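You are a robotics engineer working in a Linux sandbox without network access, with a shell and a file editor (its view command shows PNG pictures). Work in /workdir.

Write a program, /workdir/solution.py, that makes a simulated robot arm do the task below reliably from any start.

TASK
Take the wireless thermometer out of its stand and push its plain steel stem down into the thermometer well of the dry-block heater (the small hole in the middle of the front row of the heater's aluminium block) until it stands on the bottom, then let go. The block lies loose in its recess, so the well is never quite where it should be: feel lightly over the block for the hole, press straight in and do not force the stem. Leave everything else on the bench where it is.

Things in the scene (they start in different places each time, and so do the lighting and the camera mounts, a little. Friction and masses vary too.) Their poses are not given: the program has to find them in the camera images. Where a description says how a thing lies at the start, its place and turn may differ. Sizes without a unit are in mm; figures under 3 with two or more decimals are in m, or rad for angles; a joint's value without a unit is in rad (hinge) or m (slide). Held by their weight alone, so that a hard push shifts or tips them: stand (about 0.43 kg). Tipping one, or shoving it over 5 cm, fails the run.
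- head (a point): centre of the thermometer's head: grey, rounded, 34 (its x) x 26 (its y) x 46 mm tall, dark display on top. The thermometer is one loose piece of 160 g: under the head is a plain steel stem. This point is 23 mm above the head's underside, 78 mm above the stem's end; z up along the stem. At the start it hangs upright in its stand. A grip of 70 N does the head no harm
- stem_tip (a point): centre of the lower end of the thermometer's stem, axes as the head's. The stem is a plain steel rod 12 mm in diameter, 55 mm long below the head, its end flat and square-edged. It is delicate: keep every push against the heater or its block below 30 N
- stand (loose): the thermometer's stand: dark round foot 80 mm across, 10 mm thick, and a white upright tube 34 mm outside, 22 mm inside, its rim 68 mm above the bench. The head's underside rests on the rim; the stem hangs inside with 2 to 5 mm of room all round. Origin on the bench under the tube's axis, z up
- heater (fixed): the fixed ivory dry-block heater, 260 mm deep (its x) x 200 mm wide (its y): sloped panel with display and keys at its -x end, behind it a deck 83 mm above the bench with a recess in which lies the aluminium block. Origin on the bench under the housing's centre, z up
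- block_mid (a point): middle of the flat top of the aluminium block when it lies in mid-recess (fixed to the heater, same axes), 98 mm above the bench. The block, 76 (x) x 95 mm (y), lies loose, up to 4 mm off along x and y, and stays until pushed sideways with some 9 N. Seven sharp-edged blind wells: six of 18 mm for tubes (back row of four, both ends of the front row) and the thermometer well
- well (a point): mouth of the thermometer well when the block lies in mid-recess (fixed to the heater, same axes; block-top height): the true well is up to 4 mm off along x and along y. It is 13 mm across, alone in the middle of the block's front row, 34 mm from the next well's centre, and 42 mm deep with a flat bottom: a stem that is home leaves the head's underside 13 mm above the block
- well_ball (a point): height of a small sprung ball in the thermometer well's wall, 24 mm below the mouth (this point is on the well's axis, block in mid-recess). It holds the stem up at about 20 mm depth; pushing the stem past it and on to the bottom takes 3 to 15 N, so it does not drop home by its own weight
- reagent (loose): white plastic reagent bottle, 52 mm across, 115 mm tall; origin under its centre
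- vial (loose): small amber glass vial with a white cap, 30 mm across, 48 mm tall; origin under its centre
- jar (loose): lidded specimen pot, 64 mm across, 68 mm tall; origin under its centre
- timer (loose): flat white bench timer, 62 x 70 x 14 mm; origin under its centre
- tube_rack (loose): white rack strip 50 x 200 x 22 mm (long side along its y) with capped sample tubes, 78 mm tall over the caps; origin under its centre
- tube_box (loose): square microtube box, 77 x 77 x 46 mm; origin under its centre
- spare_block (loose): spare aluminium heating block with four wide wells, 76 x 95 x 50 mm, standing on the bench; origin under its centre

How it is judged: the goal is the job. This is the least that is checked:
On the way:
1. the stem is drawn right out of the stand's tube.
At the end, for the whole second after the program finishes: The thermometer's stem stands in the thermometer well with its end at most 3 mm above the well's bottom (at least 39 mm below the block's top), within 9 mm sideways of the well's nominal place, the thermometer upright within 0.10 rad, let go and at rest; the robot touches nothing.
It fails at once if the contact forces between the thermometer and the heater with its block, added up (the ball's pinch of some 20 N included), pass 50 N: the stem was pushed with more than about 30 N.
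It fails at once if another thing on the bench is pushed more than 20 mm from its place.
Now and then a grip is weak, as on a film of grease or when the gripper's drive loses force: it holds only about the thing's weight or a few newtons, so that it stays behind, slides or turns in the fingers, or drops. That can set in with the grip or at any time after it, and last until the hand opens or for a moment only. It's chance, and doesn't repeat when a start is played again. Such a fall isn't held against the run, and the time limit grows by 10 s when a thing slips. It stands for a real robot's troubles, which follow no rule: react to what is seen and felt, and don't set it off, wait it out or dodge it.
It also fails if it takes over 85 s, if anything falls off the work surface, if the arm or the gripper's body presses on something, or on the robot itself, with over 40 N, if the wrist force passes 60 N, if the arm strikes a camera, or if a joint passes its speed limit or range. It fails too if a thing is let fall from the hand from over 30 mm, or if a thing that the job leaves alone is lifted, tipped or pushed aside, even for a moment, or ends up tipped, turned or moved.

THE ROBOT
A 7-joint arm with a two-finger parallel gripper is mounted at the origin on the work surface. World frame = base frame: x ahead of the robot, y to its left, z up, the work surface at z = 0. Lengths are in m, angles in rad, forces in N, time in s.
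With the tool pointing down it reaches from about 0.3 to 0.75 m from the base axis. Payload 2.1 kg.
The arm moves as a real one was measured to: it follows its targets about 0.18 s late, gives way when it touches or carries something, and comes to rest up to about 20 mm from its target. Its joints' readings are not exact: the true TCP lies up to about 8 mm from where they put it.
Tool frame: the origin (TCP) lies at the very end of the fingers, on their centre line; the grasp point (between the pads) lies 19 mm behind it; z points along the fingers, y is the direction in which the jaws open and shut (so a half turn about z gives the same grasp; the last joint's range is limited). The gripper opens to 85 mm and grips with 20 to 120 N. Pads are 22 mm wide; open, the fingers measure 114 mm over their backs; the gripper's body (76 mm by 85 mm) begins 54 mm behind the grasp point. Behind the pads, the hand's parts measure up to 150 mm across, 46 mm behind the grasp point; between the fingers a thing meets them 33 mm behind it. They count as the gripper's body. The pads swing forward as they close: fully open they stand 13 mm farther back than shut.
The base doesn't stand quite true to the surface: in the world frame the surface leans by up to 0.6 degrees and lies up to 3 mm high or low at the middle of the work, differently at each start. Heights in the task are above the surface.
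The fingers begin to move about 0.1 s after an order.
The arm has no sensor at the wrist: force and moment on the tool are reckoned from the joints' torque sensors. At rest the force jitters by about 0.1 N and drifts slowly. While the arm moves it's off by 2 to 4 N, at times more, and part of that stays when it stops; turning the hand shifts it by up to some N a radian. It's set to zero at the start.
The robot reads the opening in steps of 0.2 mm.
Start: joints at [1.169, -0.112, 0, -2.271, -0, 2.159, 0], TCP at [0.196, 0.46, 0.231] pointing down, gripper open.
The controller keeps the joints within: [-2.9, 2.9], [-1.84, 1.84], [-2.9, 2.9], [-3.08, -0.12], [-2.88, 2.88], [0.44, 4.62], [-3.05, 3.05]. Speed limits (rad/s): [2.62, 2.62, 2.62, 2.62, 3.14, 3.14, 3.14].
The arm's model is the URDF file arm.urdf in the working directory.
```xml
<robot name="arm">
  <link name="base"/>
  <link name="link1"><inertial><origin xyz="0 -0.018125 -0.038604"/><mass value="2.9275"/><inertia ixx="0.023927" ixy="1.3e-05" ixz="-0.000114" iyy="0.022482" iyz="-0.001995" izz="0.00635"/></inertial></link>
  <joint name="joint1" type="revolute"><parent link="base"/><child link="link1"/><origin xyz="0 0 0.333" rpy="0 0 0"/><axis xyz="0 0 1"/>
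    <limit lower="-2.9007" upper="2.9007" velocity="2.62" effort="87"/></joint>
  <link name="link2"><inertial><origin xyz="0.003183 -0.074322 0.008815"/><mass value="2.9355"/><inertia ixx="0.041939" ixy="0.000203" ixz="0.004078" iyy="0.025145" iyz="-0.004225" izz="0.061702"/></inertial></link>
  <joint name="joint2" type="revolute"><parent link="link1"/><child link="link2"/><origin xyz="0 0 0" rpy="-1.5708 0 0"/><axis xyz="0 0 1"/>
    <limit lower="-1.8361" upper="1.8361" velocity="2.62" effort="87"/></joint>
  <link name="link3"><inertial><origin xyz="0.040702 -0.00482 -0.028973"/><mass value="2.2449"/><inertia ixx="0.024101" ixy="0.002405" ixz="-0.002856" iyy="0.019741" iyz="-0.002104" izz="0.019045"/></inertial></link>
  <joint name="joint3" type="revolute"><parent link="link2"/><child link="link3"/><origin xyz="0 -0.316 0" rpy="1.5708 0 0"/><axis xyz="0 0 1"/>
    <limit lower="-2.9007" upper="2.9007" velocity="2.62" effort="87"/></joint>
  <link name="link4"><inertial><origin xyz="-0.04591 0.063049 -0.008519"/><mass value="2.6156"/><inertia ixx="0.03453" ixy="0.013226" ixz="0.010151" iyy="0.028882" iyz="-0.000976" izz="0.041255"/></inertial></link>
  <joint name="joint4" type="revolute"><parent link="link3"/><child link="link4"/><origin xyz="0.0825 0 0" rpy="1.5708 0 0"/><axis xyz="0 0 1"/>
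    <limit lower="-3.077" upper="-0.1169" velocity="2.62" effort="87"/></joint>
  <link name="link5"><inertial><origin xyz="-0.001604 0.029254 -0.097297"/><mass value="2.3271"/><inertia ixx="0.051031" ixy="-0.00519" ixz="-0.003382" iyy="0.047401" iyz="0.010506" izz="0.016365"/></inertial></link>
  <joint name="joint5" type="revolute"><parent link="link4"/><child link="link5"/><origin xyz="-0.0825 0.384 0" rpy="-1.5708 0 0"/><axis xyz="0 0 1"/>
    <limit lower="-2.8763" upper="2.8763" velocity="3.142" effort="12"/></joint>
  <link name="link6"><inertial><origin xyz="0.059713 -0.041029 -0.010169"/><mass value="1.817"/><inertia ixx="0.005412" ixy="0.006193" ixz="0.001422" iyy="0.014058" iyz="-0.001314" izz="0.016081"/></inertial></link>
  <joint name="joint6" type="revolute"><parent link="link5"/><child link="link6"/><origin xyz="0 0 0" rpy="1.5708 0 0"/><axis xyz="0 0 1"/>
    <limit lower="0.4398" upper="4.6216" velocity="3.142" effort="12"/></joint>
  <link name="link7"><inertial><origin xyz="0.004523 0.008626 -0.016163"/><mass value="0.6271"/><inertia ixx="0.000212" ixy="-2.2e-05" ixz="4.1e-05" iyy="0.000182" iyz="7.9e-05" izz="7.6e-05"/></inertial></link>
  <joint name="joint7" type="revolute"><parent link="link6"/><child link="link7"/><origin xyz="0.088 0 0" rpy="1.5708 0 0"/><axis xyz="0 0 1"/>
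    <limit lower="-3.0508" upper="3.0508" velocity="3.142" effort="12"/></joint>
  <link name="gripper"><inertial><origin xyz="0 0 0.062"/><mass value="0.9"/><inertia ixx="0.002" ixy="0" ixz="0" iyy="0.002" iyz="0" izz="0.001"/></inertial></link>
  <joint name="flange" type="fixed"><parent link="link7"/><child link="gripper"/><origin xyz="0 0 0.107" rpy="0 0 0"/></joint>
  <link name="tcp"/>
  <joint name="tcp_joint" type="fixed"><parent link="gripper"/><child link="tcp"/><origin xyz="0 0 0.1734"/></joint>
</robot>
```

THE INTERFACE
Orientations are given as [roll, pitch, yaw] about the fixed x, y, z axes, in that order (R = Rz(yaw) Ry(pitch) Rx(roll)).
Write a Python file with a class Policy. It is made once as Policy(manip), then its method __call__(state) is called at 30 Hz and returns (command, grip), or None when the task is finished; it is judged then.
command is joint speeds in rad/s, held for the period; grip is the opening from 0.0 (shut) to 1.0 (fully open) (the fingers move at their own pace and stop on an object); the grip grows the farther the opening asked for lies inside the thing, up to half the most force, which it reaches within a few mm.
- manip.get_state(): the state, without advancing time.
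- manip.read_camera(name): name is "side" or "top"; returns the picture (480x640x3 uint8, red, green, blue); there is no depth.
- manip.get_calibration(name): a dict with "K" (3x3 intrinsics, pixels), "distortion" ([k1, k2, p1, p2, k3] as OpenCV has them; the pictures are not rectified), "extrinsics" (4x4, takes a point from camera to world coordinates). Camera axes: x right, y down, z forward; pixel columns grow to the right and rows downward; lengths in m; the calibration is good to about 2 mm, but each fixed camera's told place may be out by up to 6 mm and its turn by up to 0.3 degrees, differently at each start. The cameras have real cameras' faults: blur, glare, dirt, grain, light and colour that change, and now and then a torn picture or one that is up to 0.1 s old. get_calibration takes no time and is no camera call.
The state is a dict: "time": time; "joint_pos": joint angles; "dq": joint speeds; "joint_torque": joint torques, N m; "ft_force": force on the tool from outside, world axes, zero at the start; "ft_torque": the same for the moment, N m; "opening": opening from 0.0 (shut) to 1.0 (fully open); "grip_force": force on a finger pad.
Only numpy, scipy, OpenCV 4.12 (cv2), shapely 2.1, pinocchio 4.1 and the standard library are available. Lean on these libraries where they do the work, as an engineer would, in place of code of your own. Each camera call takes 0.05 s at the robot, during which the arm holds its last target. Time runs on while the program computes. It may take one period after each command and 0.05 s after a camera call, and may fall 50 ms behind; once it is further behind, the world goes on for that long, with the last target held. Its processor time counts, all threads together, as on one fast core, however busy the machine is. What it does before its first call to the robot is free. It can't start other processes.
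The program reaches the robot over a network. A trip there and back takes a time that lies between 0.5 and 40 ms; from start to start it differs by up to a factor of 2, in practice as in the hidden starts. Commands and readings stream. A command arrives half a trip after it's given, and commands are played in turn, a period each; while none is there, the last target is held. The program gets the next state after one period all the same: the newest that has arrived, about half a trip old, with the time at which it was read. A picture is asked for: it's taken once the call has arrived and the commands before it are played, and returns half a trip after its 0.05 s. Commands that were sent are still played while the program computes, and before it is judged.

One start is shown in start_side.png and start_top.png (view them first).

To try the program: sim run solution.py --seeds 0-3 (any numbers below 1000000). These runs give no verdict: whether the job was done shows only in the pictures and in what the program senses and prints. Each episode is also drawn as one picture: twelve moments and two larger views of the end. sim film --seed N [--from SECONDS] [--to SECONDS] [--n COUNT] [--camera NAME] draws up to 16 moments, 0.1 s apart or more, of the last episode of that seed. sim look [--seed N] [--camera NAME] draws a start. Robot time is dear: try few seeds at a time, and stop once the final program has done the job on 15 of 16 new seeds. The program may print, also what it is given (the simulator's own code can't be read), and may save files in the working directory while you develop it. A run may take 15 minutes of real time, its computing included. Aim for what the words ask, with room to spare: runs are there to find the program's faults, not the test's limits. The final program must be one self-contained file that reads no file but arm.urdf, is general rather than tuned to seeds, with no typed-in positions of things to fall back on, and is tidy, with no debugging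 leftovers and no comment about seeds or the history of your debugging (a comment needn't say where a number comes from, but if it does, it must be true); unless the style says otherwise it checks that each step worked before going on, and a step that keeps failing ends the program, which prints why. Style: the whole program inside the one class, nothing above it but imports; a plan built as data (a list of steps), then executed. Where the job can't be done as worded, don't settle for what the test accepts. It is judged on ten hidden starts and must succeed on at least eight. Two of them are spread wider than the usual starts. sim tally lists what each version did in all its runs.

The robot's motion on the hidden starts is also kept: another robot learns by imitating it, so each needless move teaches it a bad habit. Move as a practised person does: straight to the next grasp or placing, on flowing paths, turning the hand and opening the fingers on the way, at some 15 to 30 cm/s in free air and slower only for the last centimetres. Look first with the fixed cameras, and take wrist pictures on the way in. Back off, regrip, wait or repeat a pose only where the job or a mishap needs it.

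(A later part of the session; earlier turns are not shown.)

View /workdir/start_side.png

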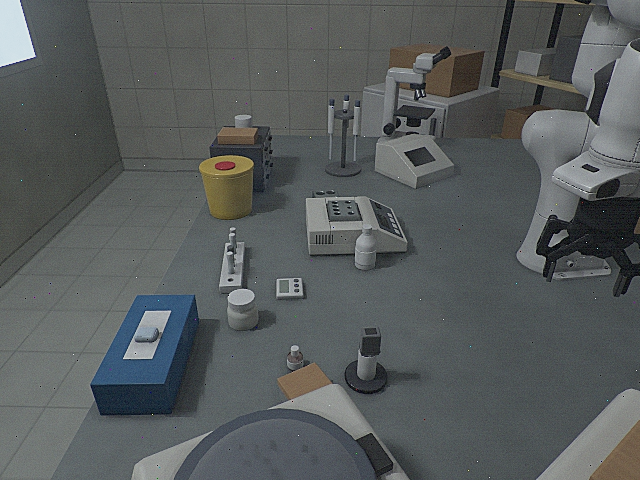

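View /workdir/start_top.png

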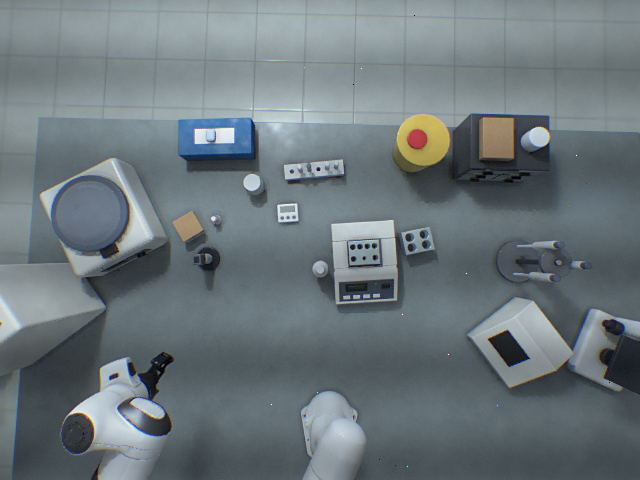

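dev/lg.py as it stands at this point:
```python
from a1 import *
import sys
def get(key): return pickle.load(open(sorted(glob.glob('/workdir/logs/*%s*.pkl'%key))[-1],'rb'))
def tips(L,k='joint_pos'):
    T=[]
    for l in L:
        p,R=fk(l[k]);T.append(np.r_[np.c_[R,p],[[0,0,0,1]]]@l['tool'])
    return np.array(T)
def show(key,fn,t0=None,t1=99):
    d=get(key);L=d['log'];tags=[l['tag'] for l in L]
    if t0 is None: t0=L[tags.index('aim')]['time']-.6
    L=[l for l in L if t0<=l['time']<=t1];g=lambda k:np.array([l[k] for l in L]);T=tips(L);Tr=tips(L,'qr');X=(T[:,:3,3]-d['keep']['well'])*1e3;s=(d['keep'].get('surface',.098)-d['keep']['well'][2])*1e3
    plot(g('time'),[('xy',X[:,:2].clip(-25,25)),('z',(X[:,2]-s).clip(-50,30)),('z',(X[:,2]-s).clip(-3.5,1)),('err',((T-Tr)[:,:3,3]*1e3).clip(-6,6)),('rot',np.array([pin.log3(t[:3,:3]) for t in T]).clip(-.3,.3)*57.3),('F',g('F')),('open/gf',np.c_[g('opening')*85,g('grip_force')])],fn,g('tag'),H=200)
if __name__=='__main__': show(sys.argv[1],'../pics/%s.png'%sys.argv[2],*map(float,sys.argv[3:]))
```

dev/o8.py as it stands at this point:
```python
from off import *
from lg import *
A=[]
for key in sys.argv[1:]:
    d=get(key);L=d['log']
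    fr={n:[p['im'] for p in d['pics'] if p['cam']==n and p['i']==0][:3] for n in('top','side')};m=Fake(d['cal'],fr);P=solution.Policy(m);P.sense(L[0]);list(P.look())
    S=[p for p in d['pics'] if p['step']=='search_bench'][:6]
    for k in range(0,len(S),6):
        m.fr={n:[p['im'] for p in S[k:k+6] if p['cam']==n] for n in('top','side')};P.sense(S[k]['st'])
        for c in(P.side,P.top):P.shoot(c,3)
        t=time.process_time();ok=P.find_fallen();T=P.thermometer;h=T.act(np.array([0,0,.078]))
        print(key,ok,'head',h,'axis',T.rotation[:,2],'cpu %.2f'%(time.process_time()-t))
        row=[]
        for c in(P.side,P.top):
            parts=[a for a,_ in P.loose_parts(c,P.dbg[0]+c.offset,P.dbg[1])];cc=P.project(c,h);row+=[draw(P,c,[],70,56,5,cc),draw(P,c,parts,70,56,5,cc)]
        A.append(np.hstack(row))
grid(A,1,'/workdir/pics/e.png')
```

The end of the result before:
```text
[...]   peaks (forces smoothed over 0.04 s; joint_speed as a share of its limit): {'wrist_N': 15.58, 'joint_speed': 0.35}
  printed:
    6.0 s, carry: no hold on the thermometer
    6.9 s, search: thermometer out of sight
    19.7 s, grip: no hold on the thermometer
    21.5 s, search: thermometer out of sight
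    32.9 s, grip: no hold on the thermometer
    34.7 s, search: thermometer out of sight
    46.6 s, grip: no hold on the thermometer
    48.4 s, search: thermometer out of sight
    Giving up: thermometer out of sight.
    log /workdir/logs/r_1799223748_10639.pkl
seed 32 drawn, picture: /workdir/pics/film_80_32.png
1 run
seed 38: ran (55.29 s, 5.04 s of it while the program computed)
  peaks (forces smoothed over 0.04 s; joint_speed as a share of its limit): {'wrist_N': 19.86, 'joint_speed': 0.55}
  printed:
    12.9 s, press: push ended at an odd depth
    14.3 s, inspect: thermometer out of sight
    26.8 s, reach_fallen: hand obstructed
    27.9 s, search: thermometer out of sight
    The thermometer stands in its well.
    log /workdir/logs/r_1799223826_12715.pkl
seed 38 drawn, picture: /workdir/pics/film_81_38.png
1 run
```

```bash
cd /workdir/dev; export OMP_NUM_THREADS=1; python3 lg.py 1799223748 a 15 22;  python3 lg.py 1799223826 b 4 15; python3 - <<'EOF'
s=open('o8.py').read()
s=s.replace("parts=[a for a,_ in P.loose_parts(c,P.dbg[0]+c.offset,P.dbg[1])]","parts=[a for a,_ in P.loose_parts(c,h+c.offset,T.rotation@P.turn(np.pi/2*(P.halves[0]<.015)))]").replace("=='search_bench'][:6]","=='search_bench']").replace("P.sense(S[k]['st'])","P.sense(S[k]['st']);P.tool=pin.SE3(S[k]['tool'])")
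open('o8.py','w').write(s)
EOF
python3 o8.py 1799223748 1799223826
```

View /workdir/pics/e.png

View /workdir/pics/a.png

View /workdir/pics/b.png

```text
1799223748 True head [0.485  0.1116 0.1057] axis [-0.9135  0.4067  0.    ] cpu 4.10
1799223748 True head [0.4803 0.097  0.1132] axis [-0.9511 -0.309   0.    ] cpu 4.17
1799223748 True head [0.4803 0.097  0.1132] axis [-0.9511 -0.309   0.    ] cpu 4.09
1799223826 True head [ 0.5099 -0.0845  0.017 ] axis [ 0.2079 -0.9781  0.    ] cpu 4.03
1799223826 True head [ 0.5099 -0.0851  0.017 ] axis [ 0.2079 -0.9781  0.    ] cpu 3.45
```

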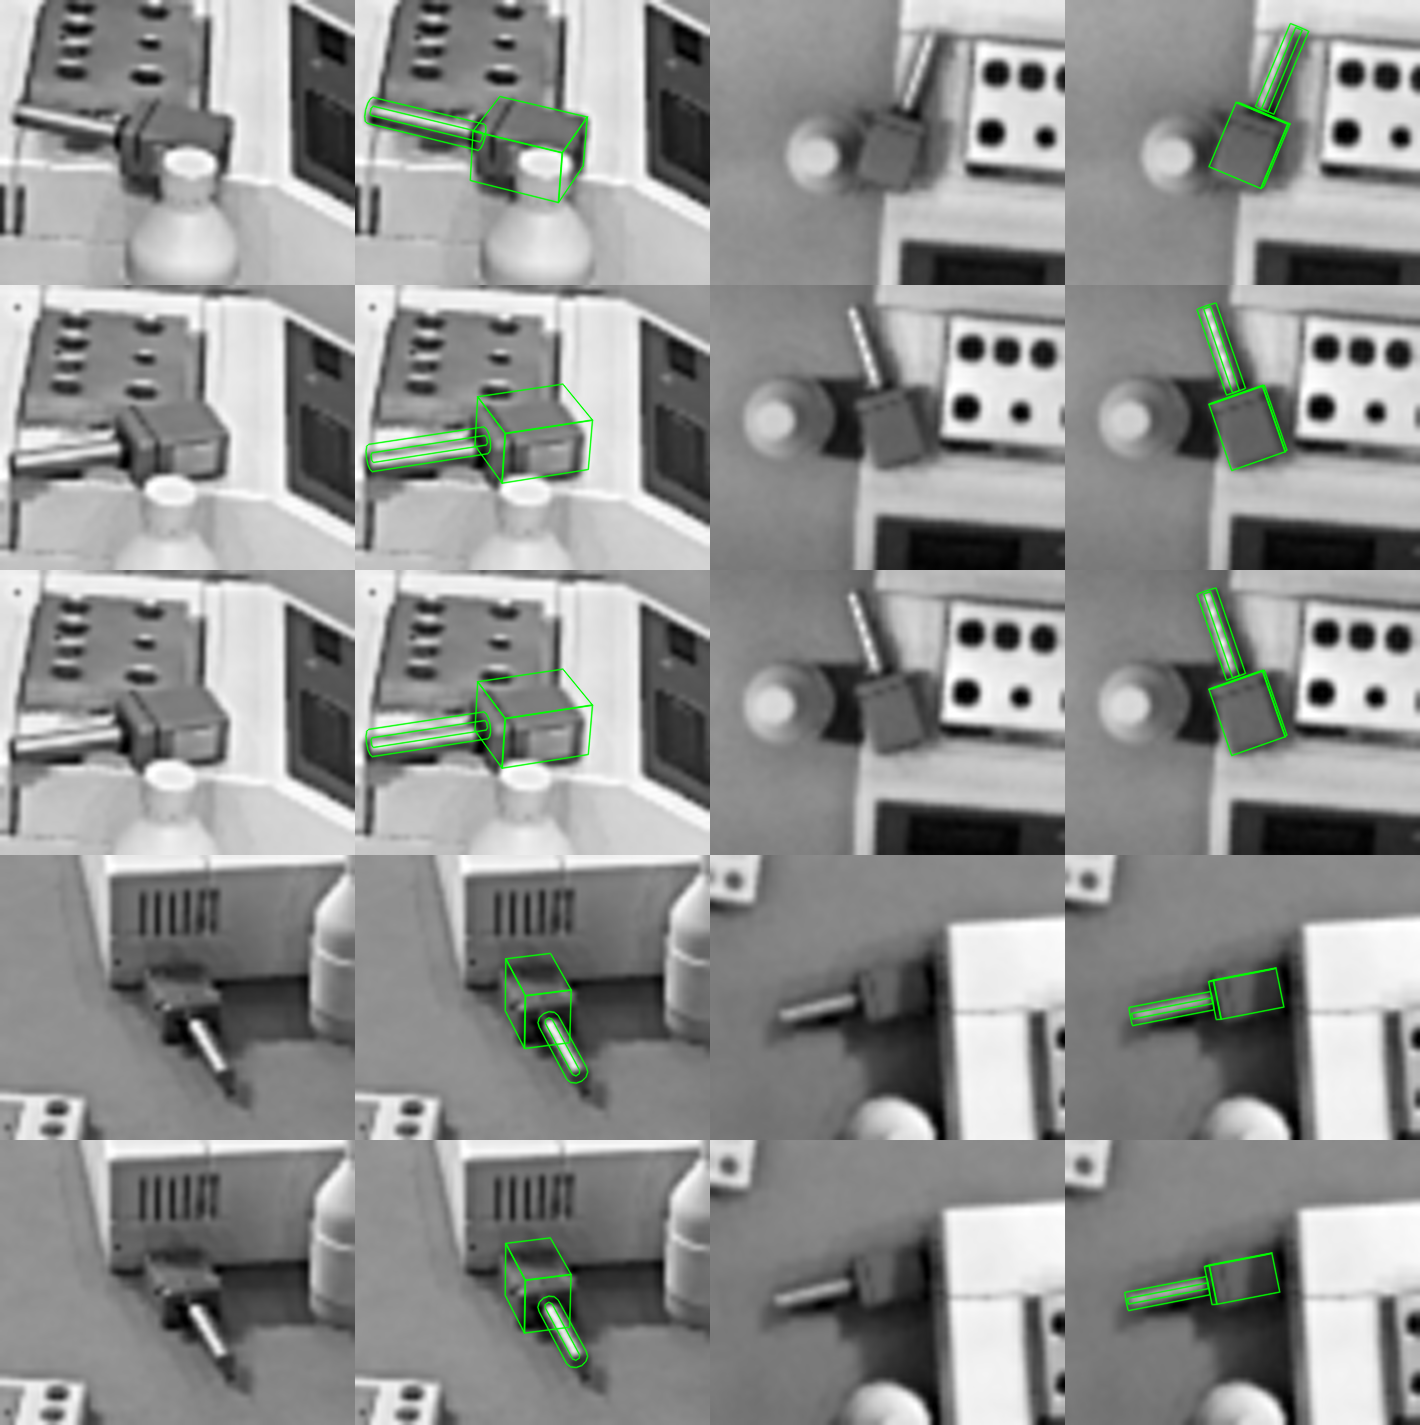

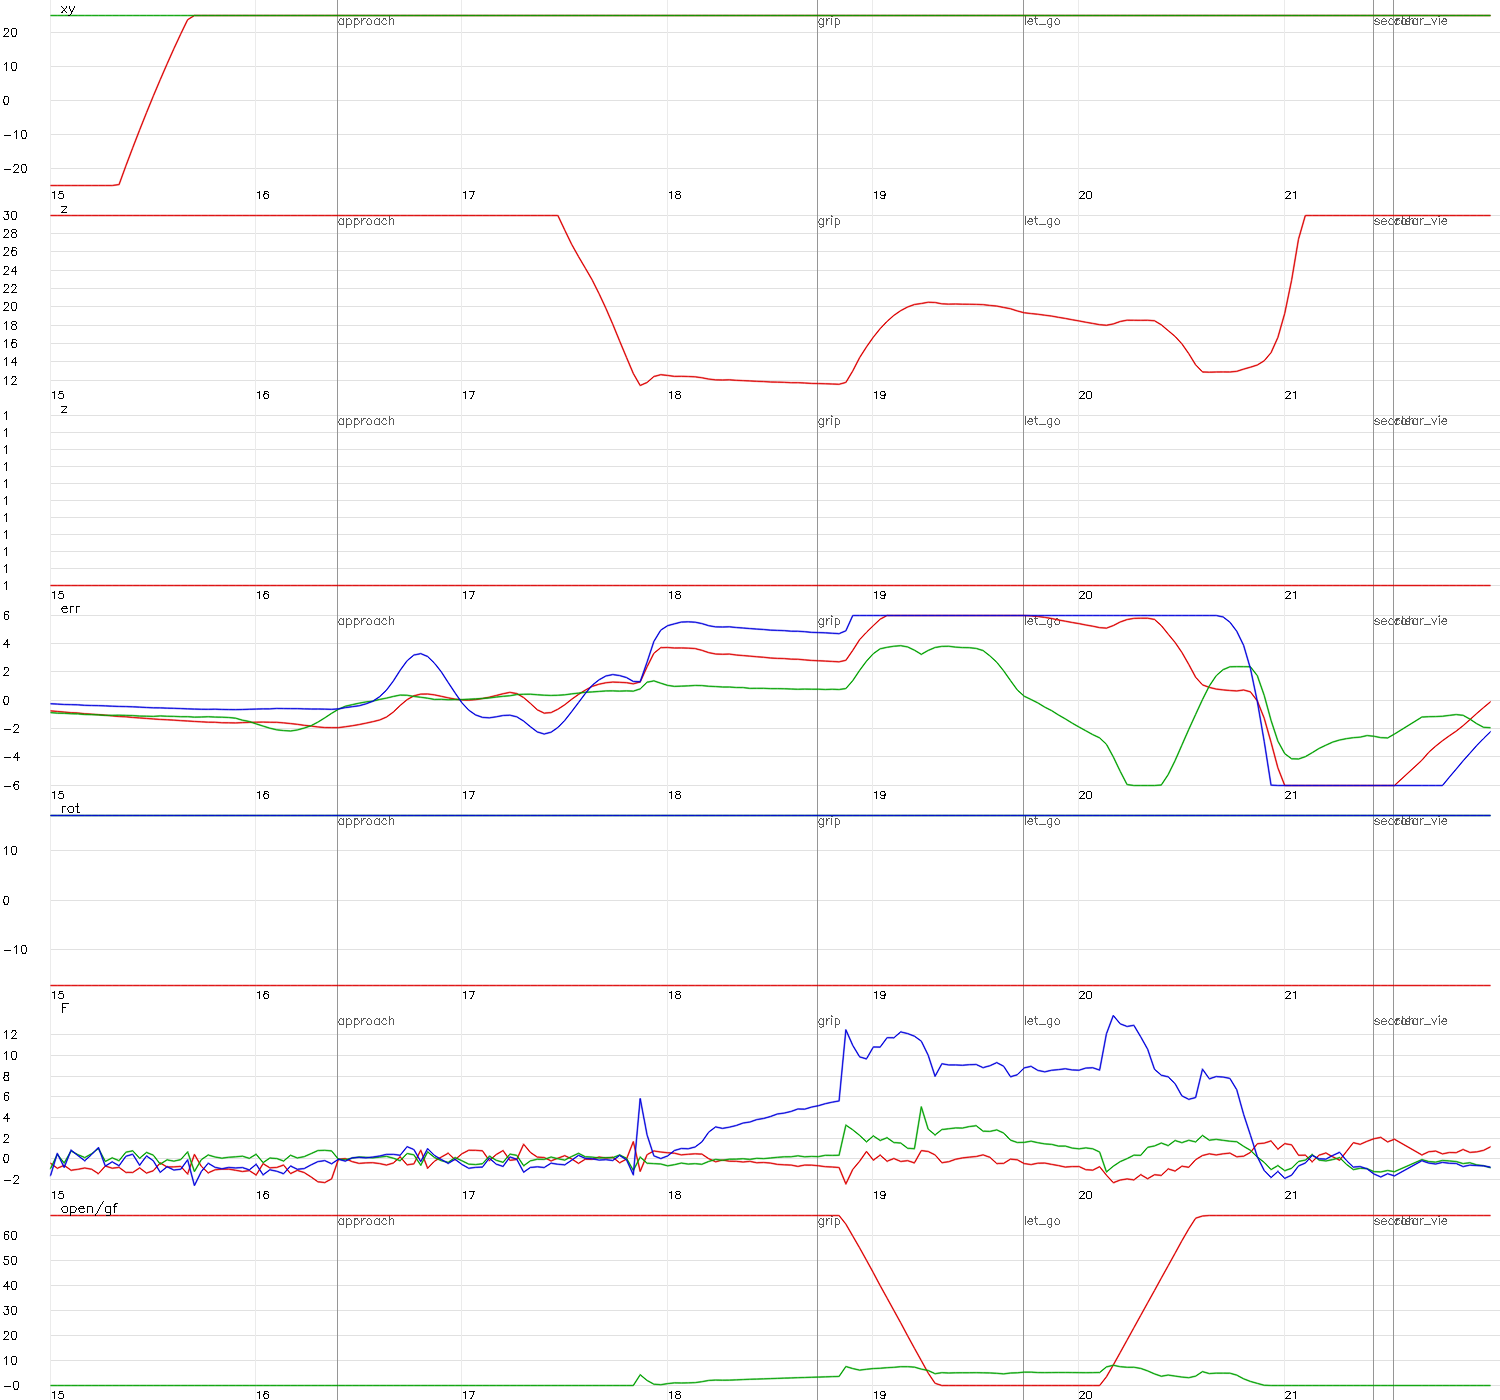

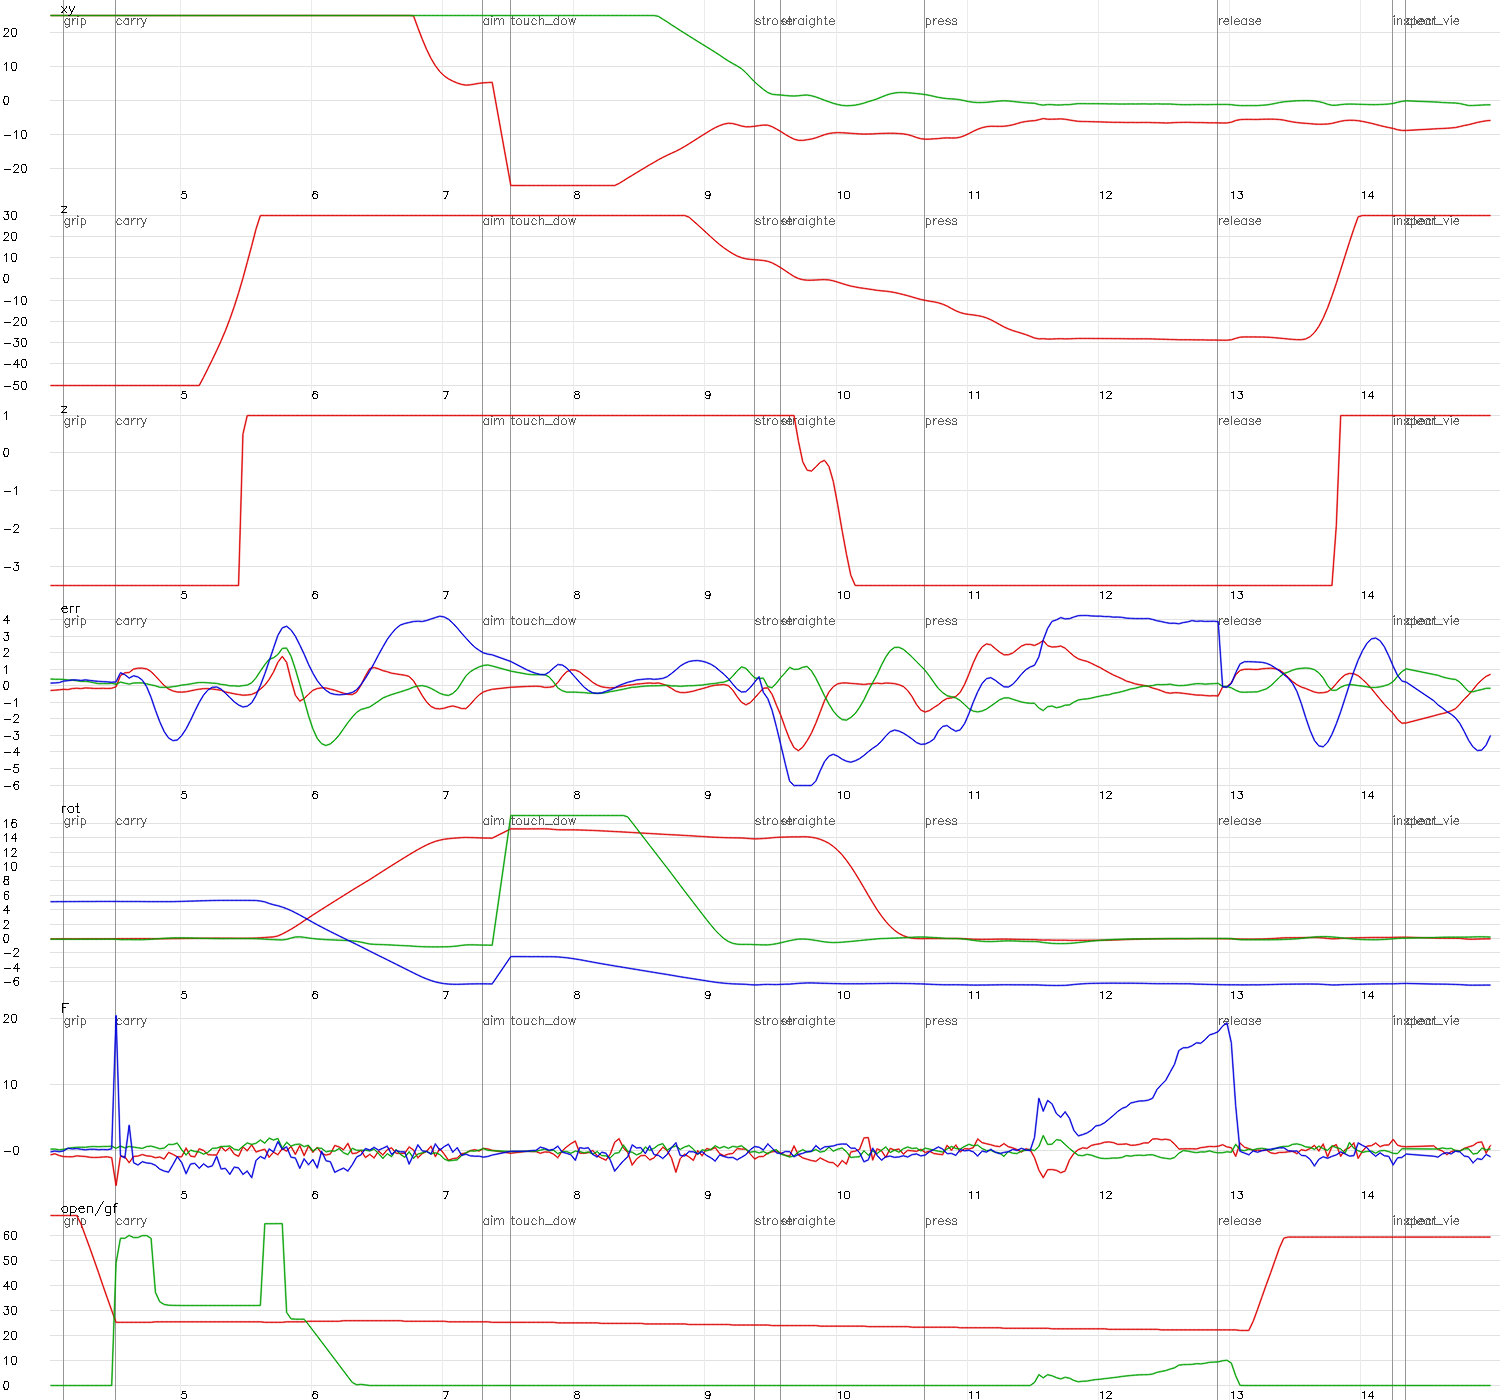

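```bash
cd /workdir/dev; cat > g2.py <<'EOF'
from lg import *
for f in sorted(glob.glob('/workdir/logs/[rd]_*.pkl'),key=lambda f:f.split('_')[1]):
    d=pickle.load(open(f,'rb'));L=d['log'];g=lambda k:np.array([l[k] for l in L]);tg=list(g('tag'))
    if 'carry' not in tg or 'tool' not in L[0]: continue
    i=tg.index('carry');gf=g('grip_force')[i:i+150];o=g('opening')[i:i+150]*85;F=g('ft_force');X=tips(L[i-20:i+10])[:,:3,3]
    print(f[-19:-4],'tips %.0f'%(L[i]['tool'][2,3]*1e3),'gf',gf[3:130:8].round().astype(int),'gap',o[[4,20,min(70,len(o)-1)]].round(1),'spike',(F[i-2:i+3]-F[i-10]).max(0).round()[2],'shift',((X[23]-X[10])*1e3).round(1),'surf %.0f'%(d['keep'].get('surface',0)*1e3))
EOF
OMP_NUM_THREADS=1 python3 g2.py
```

```text
1799218343_7012 tips 69 gf [59 59 59 59 59 59 59 59 59 59 59 59 59 59 59 59] gap [25.3 25.3 25.3] spike 17.0 shift [0.3 0.2 0.2] surf 95
1799218343_7011 tips 69 gf [59 59 57 51 51 51 51 51 51 51 51 51 51 51 51 51] gap [25.3 25.3 25.3] spike 18.0 shift [ 0.3 -0.7  0.2] surf 94
1799218343_7009 tips 69 gf [59 59 59 59 59 59 59 59 59 59 59 59 59 59 59 59] gap [25.1 25.1 25.1] spike 16.0 shift [ 0.8 -1.1  0.6] surf 99
799218839_10362 tips 69 gf [59 59 59 59 59 59 59 59 59 59 59 59 59 59 59 59] gap [25.3 25.3 25.3] spike 15.0 shift [ 1.  -0.6  0.4] surf 95
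799218839_10358 tips 69 gf [59 36 35 35 35 35 35 35 35 35 35 35 35 35 35 35] gap [25.1 25.5 25.5] spike 21.0 shift [-0.  -0.1  0.3] surf 126
799218839_10361 tips 69 gf [60 59 59 59 59 59 59 59 59 59 59 59 59 59 59 59] gap [25.3 25.3 25.3] spike 17.0 shift [0.4 0.3 0.4] surf 133
799218839_10357 tips 69 gf [59 59 59 59 59 59 59 59 59 59 59 59 59 59 59 60] gap [25.3 25.3 25.3] spike 18.0 shift [ 0.2 -0.6  0.2] surf 98
799219711_15212 tips 69 gf [59 59 59 59 59 59 59 59 59 59 59 59 59 59 59 59] gap [25.1 25.1 25.1] spike 21.0 shift [ 0.1 -0.2  0.3] surf 90
799219711_15213 tips 69 gf [59 59 59 59 59 59 59 59 59 59 59 59 59 59 59 59] gap [25.3 25.3 25.3] spike 15.0 shift [-0.1  0.3  0.2] surf 94
799219711_15216 tips 69 gf [59 59 59 59 59 59 59 59 59 59 59 59 59 59 59 59] gap [25.3 25.3 25.3] spike 18.0 shift [0.5 0.3 0.4] surf 96
799219711_15214 tips 69 gf [59 59 59 59 59 59 59 59 59 59 59 59 59 59 59 59] gap [25.1 25.1 25.1] spike 16.0 shift [ 0.9 -1.   0.6] surf 92
799219842_19861 tips 69 gf [59 43 39 39 39 39 39 39 39 39 39 39 39 39 39 39] gap [25.1 25.3 25.3] spike 26.0 shift [ 0.4 -0.1  0.2] surf 98
799219842_19864 tips 69 gf [59 59 59 59 59 59 59 59 59 59 59 59 59 59 59 59] gap [25.3 25.3 25.3] spike 18.0 shift [ 0.6 -0.7  0.1] surf 96
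799219842_19867 tips 69 gf [61 29 29 29 29 29 29 29 29 29 29 29 29 29 29 29] gap [25.1 25.5 25.5] spike 17.0 shift [1.4 0.  0.4] surf 100
799219842_19865 tips 69 gf [59 59 59 59 59 57 56 56 56 56 56 56 56 56 56 56] gap [25.1 25.1 25.3] spike 16.0 shift [ 0.9 -0.8  0.1] surf 97
799219916_22138 tips 69 gf [60 59 59 59 59 59 59 59 59 59 59 59 59 59 60 60] gap [25.1 25.1 25.1] spike 14.0 shift [ 1.5 -1.1  0.3] surf 101
799219925_22674 tips 69 gf [60 59 59 59 59 59 59 59 59 59 59 59 59 59 59 59] gap [25.1 25.1 25.1] spike 24.0 shift [ 0.3 -0.3  0.1] surf 96
1799221012_3343 tips 69 gf [58 57 57 57 57 57 57 57 57 57 57 57 57 57 57 58] gap [25.9 25.9 25.9] spike 2.0 shift [ 1.2 -0.   0.2] surf 98
1799221013_3342 tips 69 gf [58 26 26 26 26 26 26 26 26 26 26 26 26 26 26 26] gap [25.3 25.5 25.5] spike 16.0 shift [1.2 0.  0.4] surf 89
1799221013_3344 tips 69 gf [58 58 58 58 58 58 58 58 58 58 58 58 58 58 58 58] gap [25.3 25.3 25.3] spike 12.0 shift [ 0.3 -0.1  0.1] surf 94
1799221013_3340 tips 69 gf [60 59 59 59 59 59 59 59 59 59 59 59 59 59 59 59] gap [25.1 25.1 25.1] spike 16.0 shift [ 1.3 -0.3  0.3] surf 99
1799221065_5678 tips 69 gf [59 59 59 59 59 59 59 59 59 59 59 59 59 59 59 59] gap [25.3 25.3 25.3] spike 17.0 shift [0.  0.5 0.3] surf 100
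1799221065_5675 tips 69 gf [60 60 60 60 60 60 60 60 60 60 60 60 60 60 60 60] gap [25.1 25.1 25.1] spike 12.0 shift [ 1.1 -0.1  0.2] surf 95
799221190_11579 tips 63 gf [59 59 59] gap [25.3 25.3 25.3] spike 12.0 shift [1.  0.1 0.1] surf 98
799221191_11578 tips 63 gf [59 59 59] gap [25.3 25.3 25.3] spike 21.0 shift [1.  0.8 0.5] surf 99
799221206_13264 tips 75 gf [60 59 59] gap [24.8 24.8 24.8] spike 17.0 shift [1.1 0.9 0.6] surf 99
799221206_13265 tips 75 gf [59 59 59] gap [24.8 24.8 24.8] spike 16.0 shift [1.3 0.1 0.5] surf 98
799221230_14544 tips 65 gf [59 59 59 59 59 59 59 59 59 59 59 59 59 59 59 59] gap [25.3 25.3 25.3] spike 21.0 shift [1.  0.8 0.5] surf 98
799221231_14541 tips 65 gf [59 59 59 59 59 59 59 59 59 59 59 59 59 59 59 59] gap [25.3 25.3 25.3] spike 15.0 shift [ 0.2 -0.1  0.1] surf 93
799221231_14545 tips 65 gf [59 59 59 59 59 59 59 59 59 59 59 59 59 59 59 59] gap [25.3 25.3 25.3] spike 14.0 shift [1.1 0.1 0.2] surf 97
799221231_14540 tips 65 gf [59 59 59 59 59 59 59 59 59 59 59 59 59 59 59 59] gap [25.3 25.3 25.3] spike 17.0 shift [0.4 0.1 0.2] surf 95
799221395_18854 tips 65 gf [59  0  0  0] gap [27.6 28.3 19.9] spike 20.0 shift [0.8 0.5 0.4] surf 98
799221452_19886 tips 65 gf [59  0  0  0  0  0  0  0  0  0  0  0  0  0 49 59] gap [27.6 28.3 68. ] spike 20.0 shift [0.8 0.5 0.4] surf 99
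799221531_20890 tips 65 gf [59 59 59 59 59 59 59 59 59 59 59 59 59 59 59 59] gap [25.3 25.3 25.3] spike 16.0 shift [ 0.3 -0.2  0.1] surf 98
799221625_22239 tips 65 gf [59 59 59 59 59 59 59 59 59 59 59 59 59 59 59 59] gap [25.3 25.3 25.3] spike 9.0 shift [0.4 0.3 0.2] surf 97
799221722_23566 tips 65 gf [59 59 59 59 59  0  0  0  0  0  0  0  0  0  0  0] gap [25.3 25.3 28.1] spike 6.0 shift [1.3 0.7 0.7] surf 98
799221969_26035 tips 65 gf [59 59 59  0  0  0  0  0  0  0  0  0  0  0  0  0] gap [25.3 25.3 68. ] spike 13.0 shift [0.6 1.  0.3] surf 100
799222053_27407 tips 65 gf [59 59 59 59  1  0  0  0  0  0  0  0  0  0  0  0] gap [25.3 25.3 38. ] spike 20.0 shift [ 0.7 -0.   0.2] surf 98
799222114_28737 tips 65 gf [59 59 59 59 59 59  0  0  0  0  0  0  0  0  0  0] gap [25.3 25.3  0. ] spike 17.0 shift [0.5 0.7 0.4] surf 99
799222167_30155 tips 65 gf [58 58 58 58 58 58 58  0  0  0  0  0  0  0  0  0] gap [25.3 25.3 24.4] spike 11.0 shift [ 1.  -0.1  0.1] surf 97
799222201_31573 tips 65 gf [59 59 59 59 59 59 59 59  0  0  0  0  0  0  0  0] gap [25.3 25.3 28.1] spike 19.0 shift [ 0.5 -0.   0.2] surf 97
_1799222230_581 tips 65 gf [56 56 56 56 56 56 56 56 56  5  5 56 24 24 24 24] gap [26.3 26.3 26.3] spike 0.0 shift [1.  0.  0.1] surf 90
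1799222291_1927 tips 65 gf [59 59 59 59 59 59 59 59 59 59 59  0  0  0  0  0] gap [25.3 25.3 25.3] spike 17.0 shift [0.5 0.1 0.2] surf 99
1799223051_6446 tips 65 gf [59 59 59 59 59  0  0  0  0  0  0  0  0  0  0  0] gap [25.3 25.3 28.1] spike 6.0 shift [1.3 0.7 0.7] surf 106
1799223234_8544 tips 65 gf [59 59 59 59 59 59 59 59 59 59 59 59 59  0  0 58] gap [25.3 25.3 25.3] spike 11.0 shift [1.  0.2 0.3] surf 99
799223748_10639 tips 65 gf [59 59 59 59 59 59  0  0  0  0  0  0  0  0  0  0] gap [25.3 25.3  0. ] spike 18.0 shift [0.5 0.7 0.4] surf 99
799223826_12715 tips 65 gf [60 32 32 32 65 27  8  0  0  0  0  0  0  0  0  0] gap [25.3 25.5 25.7] spike 20.0 shift [ 1.  -0.2  0.1] surf 96
```

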